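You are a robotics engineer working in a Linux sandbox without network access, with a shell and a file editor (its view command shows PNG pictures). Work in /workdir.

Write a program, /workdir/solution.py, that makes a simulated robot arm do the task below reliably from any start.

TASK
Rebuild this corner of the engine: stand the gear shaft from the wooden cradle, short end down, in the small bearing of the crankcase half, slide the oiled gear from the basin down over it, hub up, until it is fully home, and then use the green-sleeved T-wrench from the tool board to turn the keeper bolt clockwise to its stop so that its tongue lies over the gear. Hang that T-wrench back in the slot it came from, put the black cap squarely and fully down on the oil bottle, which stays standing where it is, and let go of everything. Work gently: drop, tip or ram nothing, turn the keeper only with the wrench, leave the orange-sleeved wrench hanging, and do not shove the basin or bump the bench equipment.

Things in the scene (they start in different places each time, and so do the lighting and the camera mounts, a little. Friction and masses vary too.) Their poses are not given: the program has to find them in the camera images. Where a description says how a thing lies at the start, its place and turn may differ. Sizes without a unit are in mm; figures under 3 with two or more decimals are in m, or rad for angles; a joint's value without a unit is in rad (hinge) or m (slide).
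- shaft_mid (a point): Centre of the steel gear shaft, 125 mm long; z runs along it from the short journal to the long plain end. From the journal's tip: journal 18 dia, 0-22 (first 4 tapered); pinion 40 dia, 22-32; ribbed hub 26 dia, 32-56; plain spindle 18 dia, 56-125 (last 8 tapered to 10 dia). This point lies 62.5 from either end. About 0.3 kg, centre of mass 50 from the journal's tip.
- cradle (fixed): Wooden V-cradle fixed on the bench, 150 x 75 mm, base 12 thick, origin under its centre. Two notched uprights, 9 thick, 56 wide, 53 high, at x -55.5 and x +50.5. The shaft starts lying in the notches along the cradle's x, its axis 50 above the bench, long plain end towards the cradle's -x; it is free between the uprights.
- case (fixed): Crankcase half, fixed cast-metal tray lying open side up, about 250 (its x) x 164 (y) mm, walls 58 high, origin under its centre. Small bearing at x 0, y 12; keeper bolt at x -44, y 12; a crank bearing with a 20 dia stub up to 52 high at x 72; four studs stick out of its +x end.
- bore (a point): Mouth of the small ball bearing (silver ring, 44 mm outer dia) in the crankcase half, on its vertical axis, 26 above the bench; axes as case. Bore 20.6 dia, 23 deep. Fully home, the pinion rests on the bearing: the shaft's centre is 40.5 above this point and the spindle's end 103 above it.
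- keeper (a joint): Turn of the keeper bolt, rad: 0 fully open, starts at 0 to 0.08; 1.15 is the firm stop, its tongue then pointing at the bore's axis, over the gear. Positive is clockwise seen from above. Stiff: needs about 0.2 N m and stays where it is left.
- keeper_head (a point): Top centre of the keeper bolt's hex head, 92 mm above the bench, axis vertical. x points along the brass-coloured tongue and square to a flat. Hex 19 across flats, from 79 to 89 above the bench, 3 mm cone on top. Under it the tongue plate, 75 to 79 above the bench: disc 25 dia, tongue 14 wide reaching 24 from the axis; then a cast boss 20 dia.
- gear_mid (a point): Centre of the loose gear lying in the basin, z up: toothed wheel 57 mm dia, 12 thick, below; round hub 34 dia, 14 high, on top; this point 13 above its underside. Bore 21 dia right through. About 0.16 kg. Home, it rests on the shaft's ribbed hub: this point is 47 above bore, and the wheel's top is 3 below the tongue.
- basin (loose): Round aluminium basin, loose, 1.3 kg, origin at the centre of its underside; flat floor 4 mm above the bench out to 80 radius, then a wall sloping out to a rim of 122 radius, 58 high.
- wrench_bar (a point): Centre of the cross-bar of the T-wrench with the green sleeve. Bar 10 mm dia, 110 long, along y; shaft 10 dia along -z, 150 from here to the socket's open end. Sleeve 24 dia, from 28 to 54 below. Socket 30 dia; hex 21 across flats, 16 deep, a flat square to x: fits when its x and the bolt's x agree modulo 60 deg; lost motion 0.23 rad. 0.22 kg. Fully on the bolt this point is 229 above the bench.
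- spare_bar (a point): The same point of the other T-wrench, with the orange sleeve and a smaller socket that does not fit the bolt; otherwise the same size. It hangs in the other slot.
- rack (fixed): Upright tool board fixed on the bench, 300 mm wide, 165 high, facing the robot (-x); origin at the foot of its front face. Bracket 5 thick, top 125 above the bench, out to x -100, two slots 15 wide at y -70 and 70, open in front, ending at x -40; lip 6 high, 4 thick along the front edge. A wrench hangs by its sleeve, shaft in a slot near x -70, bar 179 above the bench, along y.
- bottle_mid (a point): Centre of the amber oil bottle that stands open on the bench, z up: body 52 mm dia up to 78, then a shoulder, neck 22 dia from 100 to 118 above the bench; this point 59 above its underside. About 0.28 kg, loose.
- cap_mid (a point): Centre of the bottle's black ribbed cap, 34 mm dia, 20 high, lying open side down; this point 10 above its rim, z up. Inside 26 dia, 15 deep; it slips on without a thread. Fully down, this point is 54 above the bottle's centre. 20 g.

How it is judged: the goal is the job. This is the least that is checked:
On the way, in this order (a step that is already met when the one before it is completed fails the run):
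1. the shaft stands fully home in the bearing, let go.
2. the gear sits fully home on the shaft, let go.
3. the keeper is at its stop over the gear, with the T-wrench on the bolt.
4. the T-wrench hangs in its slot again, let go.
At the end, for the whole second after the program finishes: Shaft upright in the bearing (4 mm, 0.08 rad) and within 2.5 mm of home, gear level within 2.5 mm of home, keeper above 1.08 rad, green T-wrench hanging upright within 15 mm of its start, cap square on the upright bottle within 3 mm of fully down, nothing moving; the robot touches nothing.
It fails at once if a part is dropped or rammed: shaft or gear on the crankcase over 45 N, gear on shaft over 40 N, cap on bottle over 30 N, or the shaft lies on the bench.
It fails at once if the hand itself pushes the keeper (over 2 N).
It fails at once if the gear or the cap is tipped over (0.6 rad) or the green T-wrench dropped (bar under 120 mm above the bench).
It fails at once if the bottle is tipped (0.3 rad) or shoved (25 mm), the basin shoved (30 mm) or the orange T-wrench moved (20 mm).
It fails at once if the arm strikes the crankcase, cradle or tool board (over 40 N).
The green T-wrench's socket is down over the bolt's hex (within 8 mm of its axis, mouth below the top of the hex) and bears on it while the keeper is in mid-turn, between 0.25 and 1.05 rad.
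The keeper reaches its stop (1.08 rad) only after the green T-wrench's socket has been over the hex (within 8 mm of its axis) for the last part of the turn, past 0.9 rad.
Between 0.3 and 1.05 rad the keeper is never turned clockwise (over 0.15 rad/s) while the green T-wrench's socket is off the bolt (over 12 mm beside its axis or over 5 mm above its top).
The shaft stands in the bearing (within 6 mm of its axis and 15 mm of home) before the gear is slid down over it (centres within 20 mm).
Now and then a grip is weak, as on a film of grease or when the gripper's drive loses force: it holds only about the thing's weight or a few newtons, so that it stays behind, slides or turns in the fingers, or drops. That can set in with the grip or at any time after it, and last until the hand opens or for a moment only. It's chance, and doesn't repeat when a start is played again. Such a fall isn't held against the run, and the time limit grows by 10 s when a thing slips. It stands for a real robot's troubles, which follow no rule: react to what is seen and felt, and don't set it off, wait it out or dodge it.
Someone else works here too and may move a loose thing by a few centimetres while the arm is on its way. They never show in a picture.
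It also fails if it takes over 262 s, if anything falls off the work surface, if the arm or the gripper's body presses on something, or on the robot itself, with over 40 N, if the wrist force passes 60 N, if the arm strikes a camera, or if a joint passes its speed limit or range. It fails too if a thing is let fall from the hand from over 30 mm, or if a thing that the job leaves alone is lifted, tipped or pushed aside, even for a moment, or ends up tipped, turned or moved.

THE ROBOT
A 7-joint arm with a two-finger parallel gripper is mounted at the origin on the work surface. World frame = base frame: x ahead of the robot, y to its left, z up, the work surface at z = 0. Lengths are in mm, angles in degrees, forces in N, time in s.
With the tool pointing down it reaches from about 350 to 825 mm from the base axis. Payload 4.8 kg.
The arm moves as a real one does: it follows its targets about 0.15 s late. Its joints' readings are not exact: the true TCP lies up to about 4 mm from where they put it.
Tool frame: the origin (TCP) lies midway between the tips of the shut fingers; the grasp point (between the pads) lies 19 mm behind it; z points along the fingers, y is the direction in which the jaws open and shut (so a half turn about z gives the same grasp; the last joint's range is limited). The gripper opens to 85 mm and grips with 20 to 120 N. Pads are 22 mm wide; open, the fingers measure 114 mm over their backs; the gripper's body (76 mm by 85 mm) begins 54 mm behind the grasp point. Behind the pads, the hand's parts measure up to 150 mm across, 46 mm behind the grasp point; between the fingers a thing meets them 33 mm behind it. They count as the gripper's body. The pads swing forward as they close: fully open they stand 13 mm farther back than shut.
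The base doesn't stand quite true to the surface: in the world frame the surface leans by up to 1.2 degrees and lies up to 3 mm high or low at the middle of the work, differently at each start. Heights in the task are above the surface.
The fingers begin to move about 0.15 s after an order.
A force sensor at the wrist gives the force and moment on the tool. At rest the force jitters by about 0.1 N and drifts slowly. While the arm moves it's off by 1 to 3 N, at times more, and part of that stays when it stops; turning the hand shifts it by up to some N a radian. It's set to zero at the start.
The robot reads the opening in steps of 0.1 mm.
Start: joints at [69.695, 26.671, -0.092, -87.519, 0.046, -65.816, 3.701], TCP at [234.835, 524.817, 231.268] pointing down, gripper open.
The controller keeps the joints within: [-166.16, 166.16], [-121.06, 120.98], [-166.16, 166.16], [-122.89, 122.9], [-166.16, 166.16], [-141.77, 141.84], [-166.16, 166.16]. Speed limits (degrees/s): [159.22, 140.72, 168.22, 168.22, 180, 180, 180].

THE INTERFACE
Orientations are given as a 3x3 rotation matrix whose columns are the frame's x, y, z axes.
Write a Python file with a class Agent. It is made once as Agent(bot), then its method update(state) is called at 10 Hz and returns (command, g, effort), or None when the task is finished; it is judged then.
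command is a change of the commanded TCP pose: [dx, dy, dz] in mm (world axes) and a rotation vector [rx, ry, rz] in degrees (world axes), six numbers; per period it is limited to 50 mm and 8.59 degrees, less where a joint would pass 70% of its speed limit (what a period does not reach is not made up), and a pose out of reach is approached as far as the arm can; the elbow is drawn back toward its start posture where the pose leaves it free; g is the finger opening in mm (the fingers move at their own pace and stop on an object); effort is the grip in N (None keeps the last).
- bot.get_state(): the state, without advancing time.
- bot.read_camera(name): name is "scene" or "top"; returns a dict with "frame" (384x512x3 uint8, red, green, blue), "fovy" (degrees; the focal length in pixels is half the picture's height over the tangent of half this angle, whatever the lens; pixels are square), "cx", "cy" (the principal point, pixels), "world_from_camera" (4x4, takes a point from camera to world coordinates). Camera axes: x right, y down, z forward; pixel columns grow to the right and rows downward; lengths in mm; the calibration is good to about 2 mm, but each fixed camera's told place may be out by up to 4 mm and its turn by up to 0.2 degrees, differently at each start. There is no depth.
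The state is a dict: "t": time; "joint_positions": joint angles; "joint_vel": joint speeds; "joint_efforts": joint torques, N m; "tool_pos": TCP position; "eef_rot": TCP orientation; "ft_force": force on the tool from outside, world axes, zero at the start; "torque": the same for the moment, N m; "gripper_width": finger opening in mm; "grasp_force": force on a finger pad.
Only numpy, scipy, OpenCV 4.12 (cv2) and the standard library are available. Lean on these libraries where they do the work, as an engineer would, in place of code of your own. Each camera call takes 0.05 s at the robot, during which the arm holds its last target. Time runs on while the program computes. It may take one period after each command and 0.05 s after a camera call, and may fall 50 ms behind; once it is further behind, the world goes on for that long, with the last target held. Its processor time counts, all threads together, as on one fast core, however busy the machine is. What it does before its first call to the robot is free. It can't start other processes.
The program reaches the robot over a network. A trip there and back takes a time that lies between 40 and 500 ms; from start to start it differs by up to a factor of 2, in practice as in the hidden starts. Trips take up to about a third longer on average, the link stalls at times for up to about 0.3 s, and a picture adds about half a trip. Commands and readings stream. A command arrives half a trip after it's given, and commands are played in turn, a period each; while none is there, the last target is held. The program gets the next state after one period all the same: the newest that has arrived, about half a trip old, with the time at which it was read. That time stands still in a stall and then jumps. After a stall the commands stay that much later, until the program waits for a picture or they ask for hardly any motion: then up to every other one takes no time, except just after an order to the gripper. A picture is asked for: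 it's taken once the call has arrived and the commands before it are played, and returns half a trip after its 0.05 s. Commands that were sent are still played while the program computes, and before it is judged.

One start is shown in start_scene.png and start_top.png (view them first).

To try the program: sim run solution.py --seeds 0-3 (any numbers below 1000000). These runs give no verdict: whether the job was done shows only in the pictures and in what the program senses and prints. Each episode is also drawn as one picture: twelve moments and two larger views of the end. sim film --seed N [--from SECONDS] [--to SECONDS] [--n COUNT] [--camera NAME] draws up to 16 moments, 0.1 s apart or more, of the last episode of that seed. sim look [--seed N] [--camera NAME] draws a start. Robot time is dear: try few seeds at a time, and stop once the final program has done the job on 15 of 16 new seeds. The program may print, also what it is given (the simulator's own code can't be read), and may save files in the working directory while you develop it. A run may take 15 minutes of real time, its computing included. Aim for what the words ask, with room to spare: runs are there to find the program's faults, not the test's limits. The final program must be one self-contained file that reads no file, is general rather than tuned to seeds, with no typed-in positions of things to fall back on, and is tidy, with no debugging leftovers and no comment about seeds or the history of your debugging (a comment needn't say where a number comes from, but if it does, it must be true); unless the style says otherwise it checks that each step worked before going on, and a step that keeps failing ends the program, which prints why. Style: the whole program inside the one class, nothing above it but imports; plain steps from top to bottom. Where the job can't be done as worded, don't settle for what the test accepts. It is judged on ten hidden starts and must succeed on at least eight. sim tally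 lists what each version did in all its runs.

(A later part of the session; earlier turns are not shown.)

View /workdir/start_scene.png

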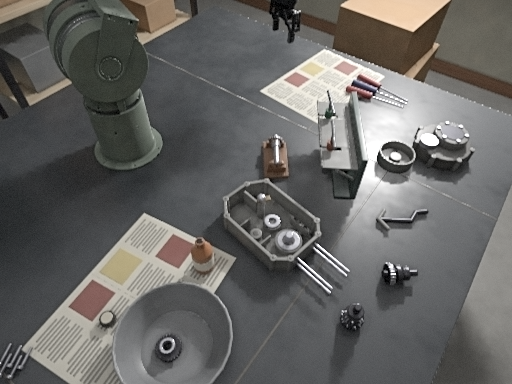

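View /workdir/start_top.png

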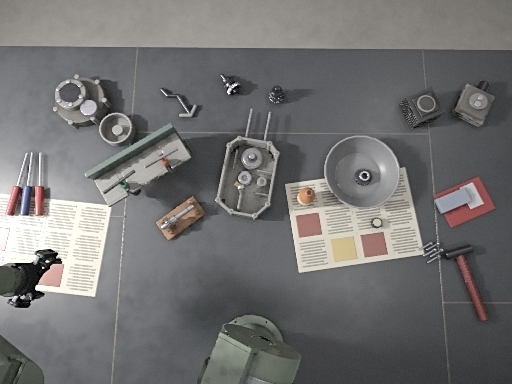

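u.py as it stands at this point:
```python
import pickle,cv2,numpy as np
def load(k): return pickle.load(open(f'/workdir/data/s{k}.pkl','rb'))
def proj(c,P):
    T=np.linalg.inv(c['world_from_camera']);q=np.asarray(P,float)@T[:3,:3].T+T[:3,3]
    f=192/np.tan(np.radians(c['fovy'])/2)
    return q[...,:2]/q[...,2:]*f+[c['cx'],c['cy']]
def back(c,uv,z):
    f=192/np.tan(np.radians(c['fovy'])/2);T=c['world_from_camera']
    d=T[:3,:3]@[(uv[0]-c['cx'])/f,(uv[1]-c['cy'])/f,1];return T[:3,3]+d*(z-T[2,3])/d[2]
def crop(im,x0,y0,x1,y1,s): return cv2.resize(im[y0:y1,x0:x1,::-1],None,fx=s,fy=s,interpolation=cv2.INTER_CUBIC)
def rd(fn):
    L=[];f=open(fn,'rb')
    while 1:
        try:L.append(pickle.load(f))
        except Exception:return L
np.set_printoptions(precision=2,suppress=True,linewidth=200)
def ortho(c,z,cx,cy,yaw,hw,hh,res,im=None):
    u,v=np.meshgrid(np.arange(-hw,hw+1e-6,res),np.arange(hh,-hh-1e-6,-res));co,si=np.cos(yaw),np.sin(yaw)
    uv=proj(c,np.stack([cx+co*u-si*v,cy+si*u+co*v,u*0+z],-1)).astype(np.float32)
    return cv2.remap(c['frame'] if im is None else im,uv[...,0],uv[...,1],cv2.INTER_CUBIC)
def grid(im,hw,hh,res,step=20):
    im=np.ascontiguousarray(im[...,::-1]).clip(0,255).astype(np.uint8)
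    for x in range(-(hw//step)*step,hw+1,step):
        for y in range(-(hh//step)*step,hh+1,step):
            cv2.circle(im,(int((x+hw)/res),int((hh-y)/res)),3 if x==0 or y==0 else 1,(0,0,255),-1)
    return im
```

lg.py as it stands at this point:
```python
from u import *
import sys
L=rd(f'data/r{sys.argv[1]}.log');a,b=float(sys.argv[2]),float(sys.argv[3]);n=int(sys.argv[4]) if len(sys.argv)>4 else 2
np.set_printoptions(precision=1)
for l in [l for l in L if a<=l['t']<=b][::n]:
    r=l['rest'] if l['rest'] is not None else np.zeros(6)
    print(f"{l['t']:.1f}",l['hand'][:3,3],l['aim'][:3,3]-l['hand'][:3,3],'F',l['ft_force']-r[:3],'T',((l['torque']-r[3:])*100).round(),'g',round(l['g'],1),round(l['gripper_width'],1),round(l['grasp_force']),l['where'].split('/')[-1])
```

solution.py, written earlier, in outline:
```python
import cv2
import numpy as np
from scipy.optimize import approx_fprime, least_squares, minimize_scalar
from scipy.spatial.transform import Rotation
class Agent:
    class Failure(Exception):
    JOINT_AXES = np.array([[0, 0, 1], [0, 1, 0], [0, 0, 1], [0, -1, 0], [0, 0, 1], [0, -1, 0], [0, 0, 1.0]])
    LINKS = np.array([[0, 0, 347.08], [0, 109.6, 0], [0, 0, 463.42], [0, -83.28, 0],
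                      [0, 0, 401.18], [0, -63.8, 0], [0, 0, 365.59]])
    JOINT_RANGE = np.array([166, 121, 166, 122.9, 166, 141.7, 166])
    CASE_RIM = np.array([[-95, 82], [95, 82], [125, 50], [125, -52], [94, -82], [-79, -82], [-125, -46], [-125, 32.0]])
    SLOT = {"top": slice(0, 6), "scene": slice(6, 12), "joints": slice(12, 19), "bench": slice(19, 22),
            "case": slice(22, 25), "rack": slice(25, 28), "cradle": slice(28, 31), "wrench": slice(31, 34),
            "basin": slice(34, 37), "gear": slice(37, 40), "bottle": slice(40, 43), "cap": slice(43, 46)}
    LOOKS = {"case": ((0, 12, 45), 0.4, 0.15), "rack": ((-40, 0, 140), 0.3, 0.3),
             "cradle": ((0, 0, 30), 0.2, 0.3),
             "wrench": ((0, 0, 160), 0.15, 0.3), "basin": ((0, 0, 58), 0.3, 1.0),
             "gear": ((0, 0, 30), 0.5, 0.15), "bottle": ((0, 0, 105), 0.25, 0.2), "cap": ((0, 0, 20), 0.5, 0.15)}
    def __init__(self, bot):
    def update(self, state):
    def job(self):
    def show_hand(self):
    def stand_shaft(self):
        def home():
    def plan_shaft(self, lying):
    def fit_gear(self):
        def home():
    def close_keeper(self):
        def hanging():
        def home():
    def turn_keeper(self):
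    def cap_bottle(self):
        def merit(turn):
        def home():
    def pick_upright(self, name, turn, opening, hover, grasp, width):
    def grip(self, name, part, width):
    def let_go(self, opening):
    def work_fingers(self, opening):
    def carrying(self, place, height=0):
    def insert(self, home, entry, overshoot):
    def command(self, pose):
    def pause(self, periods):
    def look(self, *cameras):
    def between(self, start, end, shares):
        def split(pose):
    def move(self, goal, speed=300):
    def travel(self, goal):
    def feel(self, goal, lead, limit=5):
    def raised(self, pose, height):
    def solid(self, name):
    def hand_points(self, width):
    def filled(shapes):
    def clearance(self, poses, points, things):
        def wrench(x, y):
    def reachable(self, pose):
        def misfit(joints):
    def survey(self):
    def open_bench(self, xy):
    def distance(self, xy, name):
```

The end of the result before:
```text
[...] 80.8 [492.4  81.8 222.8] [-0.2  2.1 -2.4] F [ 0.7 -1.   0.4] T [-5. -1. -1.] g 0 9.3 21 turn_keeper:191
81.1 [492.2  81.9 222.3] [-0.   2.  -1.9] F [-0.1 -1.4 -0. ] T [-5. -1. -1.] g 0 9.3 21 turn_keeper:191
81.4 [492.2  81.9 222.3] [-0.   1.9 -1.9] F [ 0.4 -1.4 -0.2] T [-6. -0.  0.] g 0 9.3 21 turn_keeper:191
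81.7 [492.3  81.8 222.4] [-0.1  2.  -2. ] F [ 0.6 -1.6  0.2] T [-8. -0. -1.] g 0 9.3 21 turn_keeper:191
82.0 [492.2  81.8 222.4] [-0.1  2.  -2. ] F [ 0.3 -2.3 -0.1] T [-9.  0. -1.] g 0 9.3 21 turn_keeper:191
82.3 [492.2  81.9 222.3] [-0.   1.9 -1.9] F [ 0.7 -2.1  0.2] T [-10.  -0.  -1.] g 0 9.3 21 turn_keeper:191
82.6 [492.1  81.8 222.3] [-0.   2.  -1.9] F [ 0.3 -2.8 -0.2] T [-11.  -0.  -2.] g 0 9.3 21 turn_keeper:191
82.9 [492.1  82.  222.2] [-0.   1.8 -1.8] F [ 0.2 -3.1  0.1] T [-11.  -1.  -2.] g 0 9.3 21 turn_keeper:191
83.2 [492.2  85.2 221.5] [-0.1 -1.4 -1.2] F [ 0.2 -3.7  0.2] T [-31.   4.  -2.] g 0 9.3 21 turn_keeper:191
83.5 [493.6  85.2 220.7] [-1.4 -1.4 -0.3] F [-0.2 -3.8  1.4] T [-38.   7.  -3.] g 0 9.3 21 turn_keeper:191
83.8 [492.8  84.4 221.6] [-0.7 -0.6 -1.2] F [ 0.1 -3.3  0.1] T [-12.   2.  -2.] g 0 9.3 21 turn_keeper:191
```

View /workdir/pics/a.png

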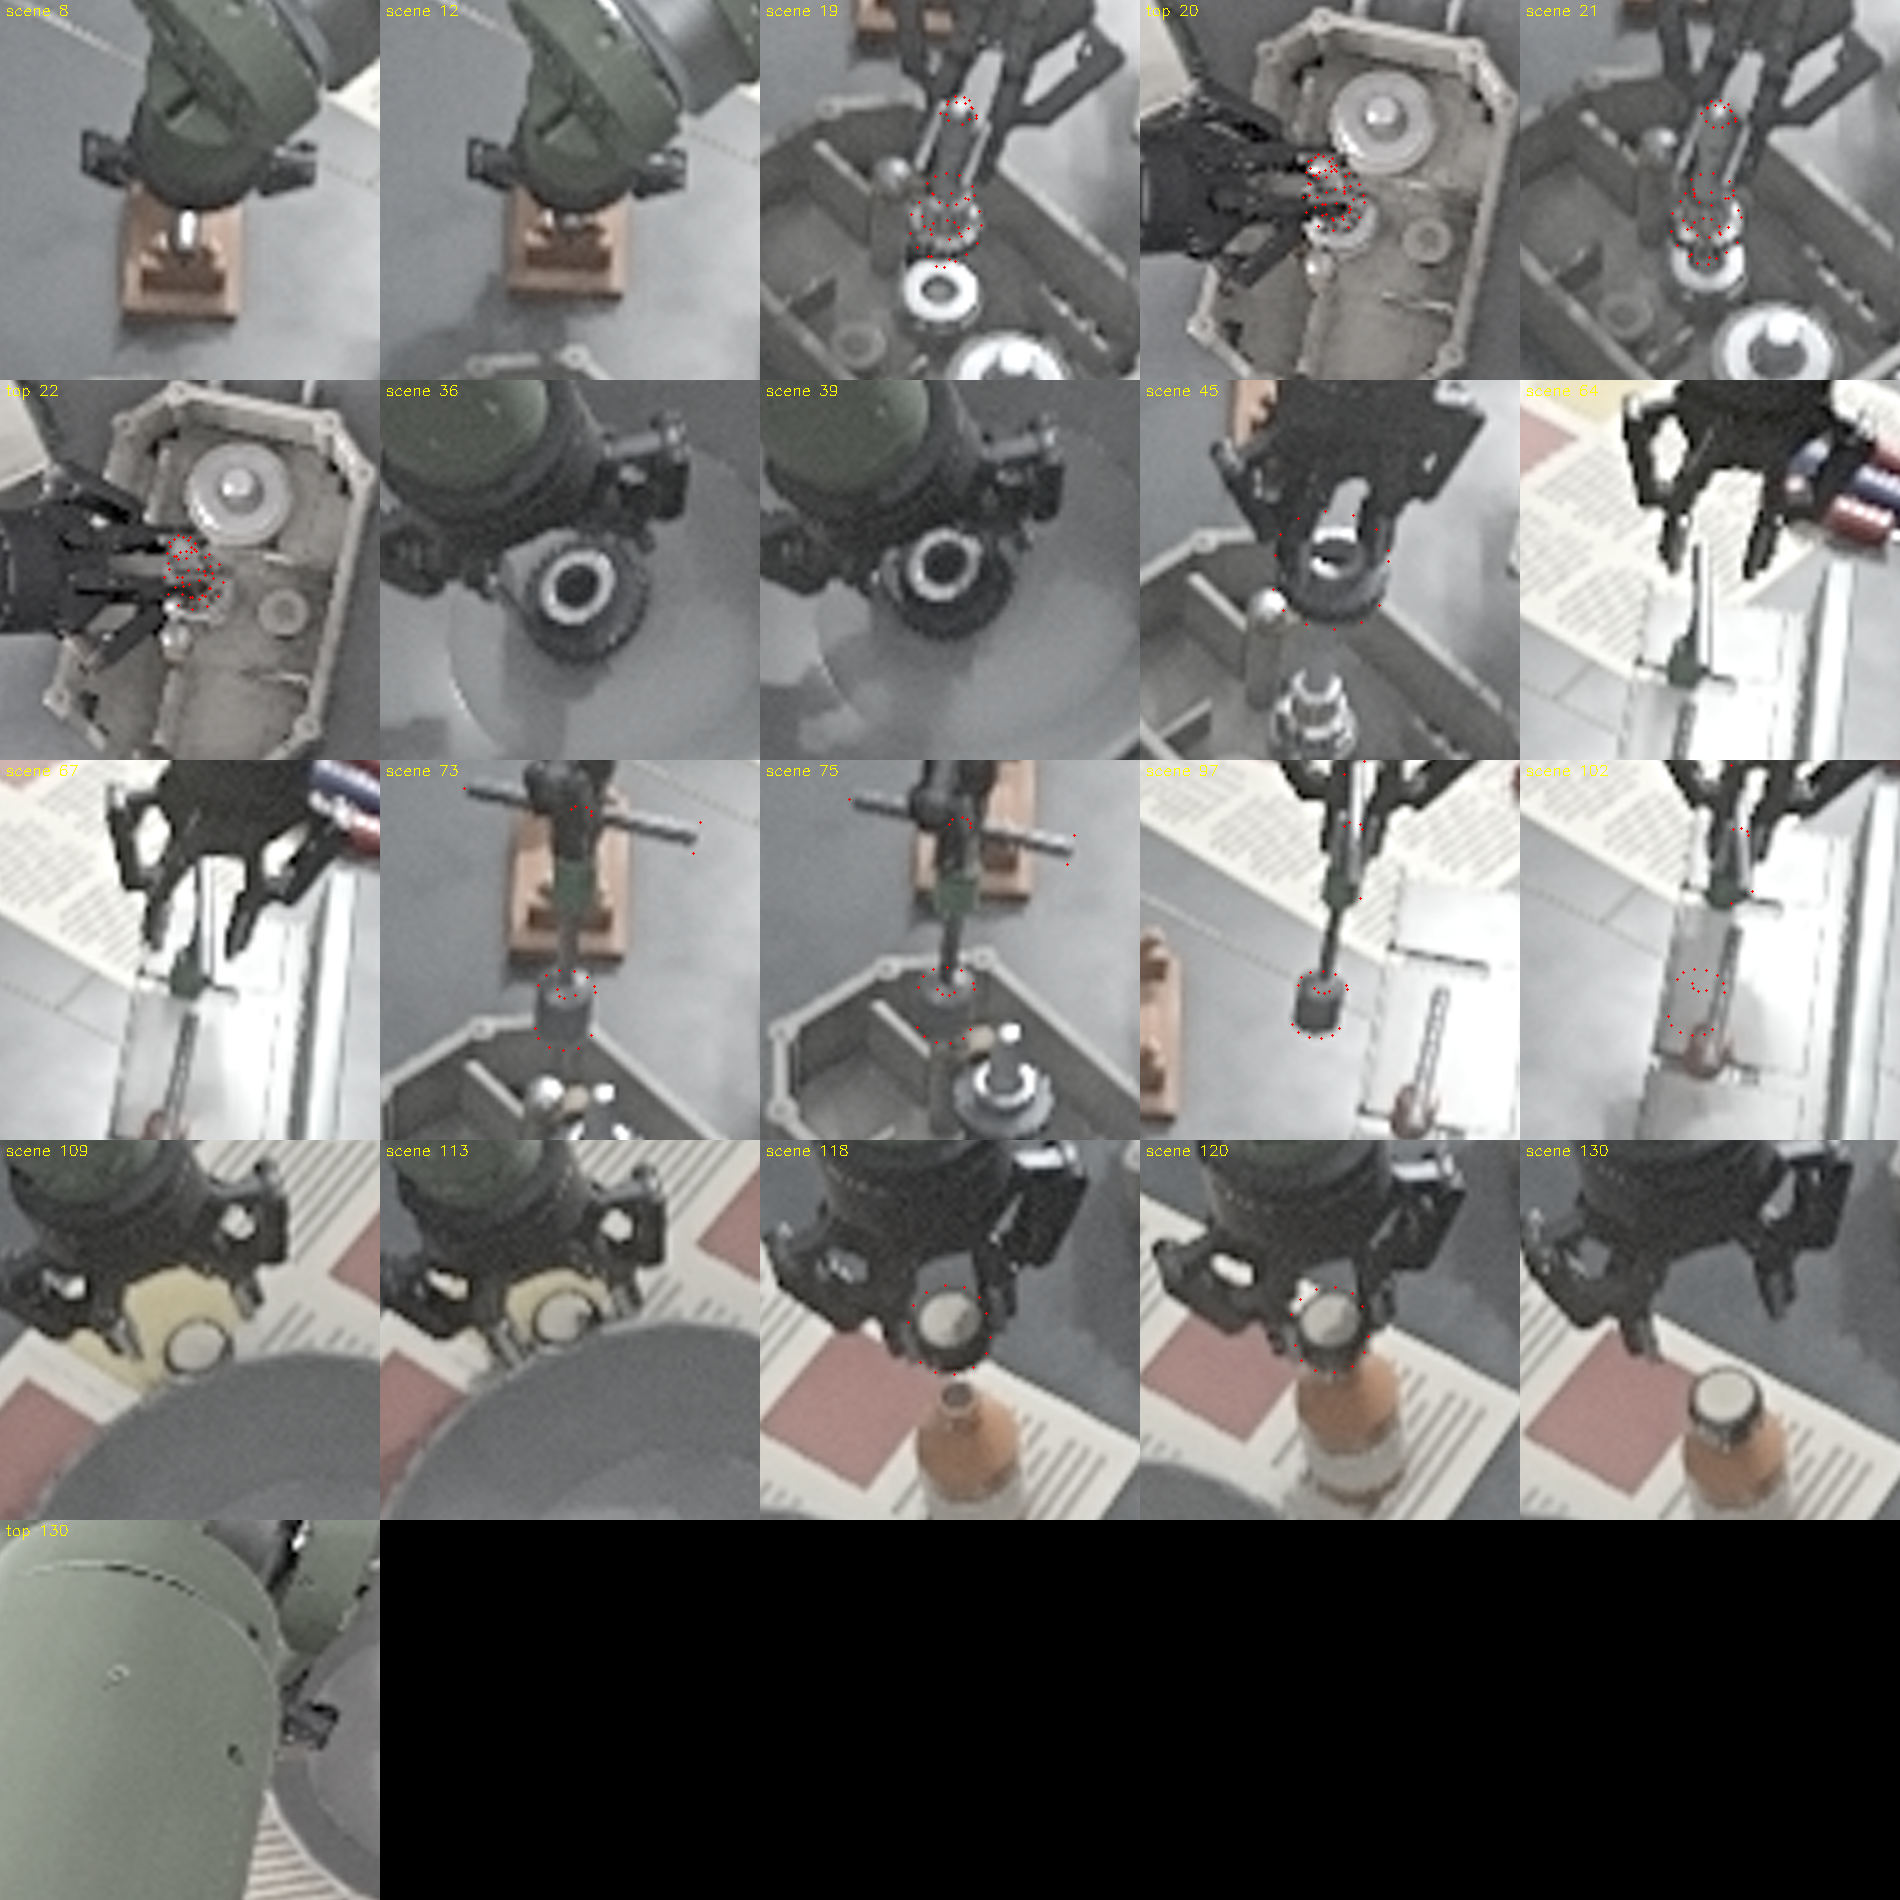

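```bash
cd /workdir; cat > t9.py <<'E'
from u import *
from solution import Agent
cv2.setNumThreads(1)
class Bot:
    def __init__(s,d): s.d=d
    def read_camera(s,n): return s.d[n][0]
    def get_state(s): return s.d['st']
from multiprocessing import Pool
def one(k):
    d=load(k);A=Agent(Bot(d));A.survey();F=A.frame('case');out=[]
    for n in('top','scene'):
        v=A.photograph(n);row=[]
        def loc(sh,p,nrm=None):
            s,sc=A.match(v,[('grey',True,A.placed(F,sh))],1.5)
            J=np.array([A.project(v,A.at(F,np.array(p)+e))-A.project(v,A.at(F,p)) for e in np.eye(3)[:2]]).T
            return np.linalg.solve(J,s)
        row+=list(loc([(A.disc(22,26,0,12),2),(A.disc(10.3,26,0,12),0)],(0,12,26.)))
        row+=list(loc([(A.disc(9.5,52,72,0),2)],(72,0,52.)))
        for i in range(8):
            a,b=A.CASE_RIM[i-1],A.CASE_RIM[i];t=(b-a)/np.linalg.norm(b-a);nr=np.array([-t[1],t[0]]);a2,b2=a+t*10,b-t*10
            o=np.arange(-3,3.01,.25);g=[]
            for q in o:
                P=np.linspace(a2,b2,40)+nr*q;val=lambda e:cv2.remap(v['grey'],A.project(v,A.at(F,np.c_[P+nr*e,np.full(40,58)]))[None].astype(np.float32),None,cv2.INTER_CUBIC).mean()
                g.append(min(val(3)-val(6),99)+val(-3)-val(-6))
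            row.append(o[np.argmax(g)])
        out.append(row)
    return out
R=np.array(Pool(4).map(one,range(16)));print(np.median(R,0));print(R.std(0))
E
python3 t9.py; python3 lg.py 29037 78.4 79.6 1
```

```text
[[ 0.71  0.06 -1.17 -0.26  0.   -0.38  0.12 -0.12  0.38 -0.75  0.75  0.  ]
 [ 0.24 -0.03  0.96 -0.15 -0.38 -0.25  0.   -0.5   0.    0.    0.25 -0.25]]
[[0.26 0.51 0.48 0.45 0.45 0.33 0.34 0.34 0.28 0.76 0.5  0.26]
 [0.26 0.29 0.57 1.72 0.55 0.37 0.48 0.49 0.62 0.21 0.36 0.36]]
78.4 [492.4  84.  220.7] [-0.2 -0.  -2.5] F [0.  0.1 0.4] T [-2.  0. -0.] g 0 9.3 21 feel:347
78.5 [492.4  84.  220.3] [-0.2  0.  -2.5] F [-0.  -0.2  0.7] T [-8. -1.  0.] g 0 9.3 21 feel:347
78.6 [492.5  83.9 220.1] [-0.2  0.1 -2.5] F [-0.3  0.1  4.8] T [-1.  4.  1.] g 0 9.3 21 feel:347
78.7 [492.7  83.9 219.9] [-0.4  0.   0.5] F [-0.2  0.1  6. ] T [-4.  7. -1.] g 0 9.3 22 feel:342
78.8 [492.7  84.  219.7] [-0.4 -0.   0.6] F [-0.4  0.1  8.3] T [-5. 10. -0.] g 0 9.3 22 pause:278
78.9 [492.7  84.  219.7] [-0.5 -0.   0.7] F [-0.5  0.2  9.8] T [-3. 13. -0.] g 0 9.3 22 pause:278
78.9 [492.7  84.  219.7] [-0.5 -0.   0.7] F [-0.5  0.2  9.8] T [-3. 13. -0.] g 0 9.3 22 pause:278
78.9 [492.7  84.  219.7] [-0.5 -0.   0.7] F [-0.5  0.2  9.8] T [-3. 13. -0.] g 0 9.3 22 pause:278
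79.2 [493.  84. 220.] [-0.8 -0.1  0.4] F [-0.1 -0.3 -0.1] T [-18.  -1.   0.] g 0 9.3 21 pause:278
79.3 [493.1  84.1 220.6] [-0.8 -0.1 -0.2] F [0.7 0.1 0.2] T [-1. -4.  1.] g 0 9.3 21 pause:278
79.4 [492.2  84.  220.8] [ 0.1 -0.  -0.4] F [ 0.1 -0.3  0.2] T [-6. -1. -1.] g 0 9.3 21 turn_keeper:191
79.5 [492.   84.1 220.7] [ 0.3 -0.2 -0.4] F [ 0.3 -0.1  0.3] T [-9. -7.  0.] g 0 9.3 21 turn_keeper:191
79.6 [491.8  83.8 220.7] [ 0.4  0.1 -0.3] F [ 0.2 -0.1  0.2] T [-2.  1.  1.] g 0 9.3 21 turn_keeper:191
```

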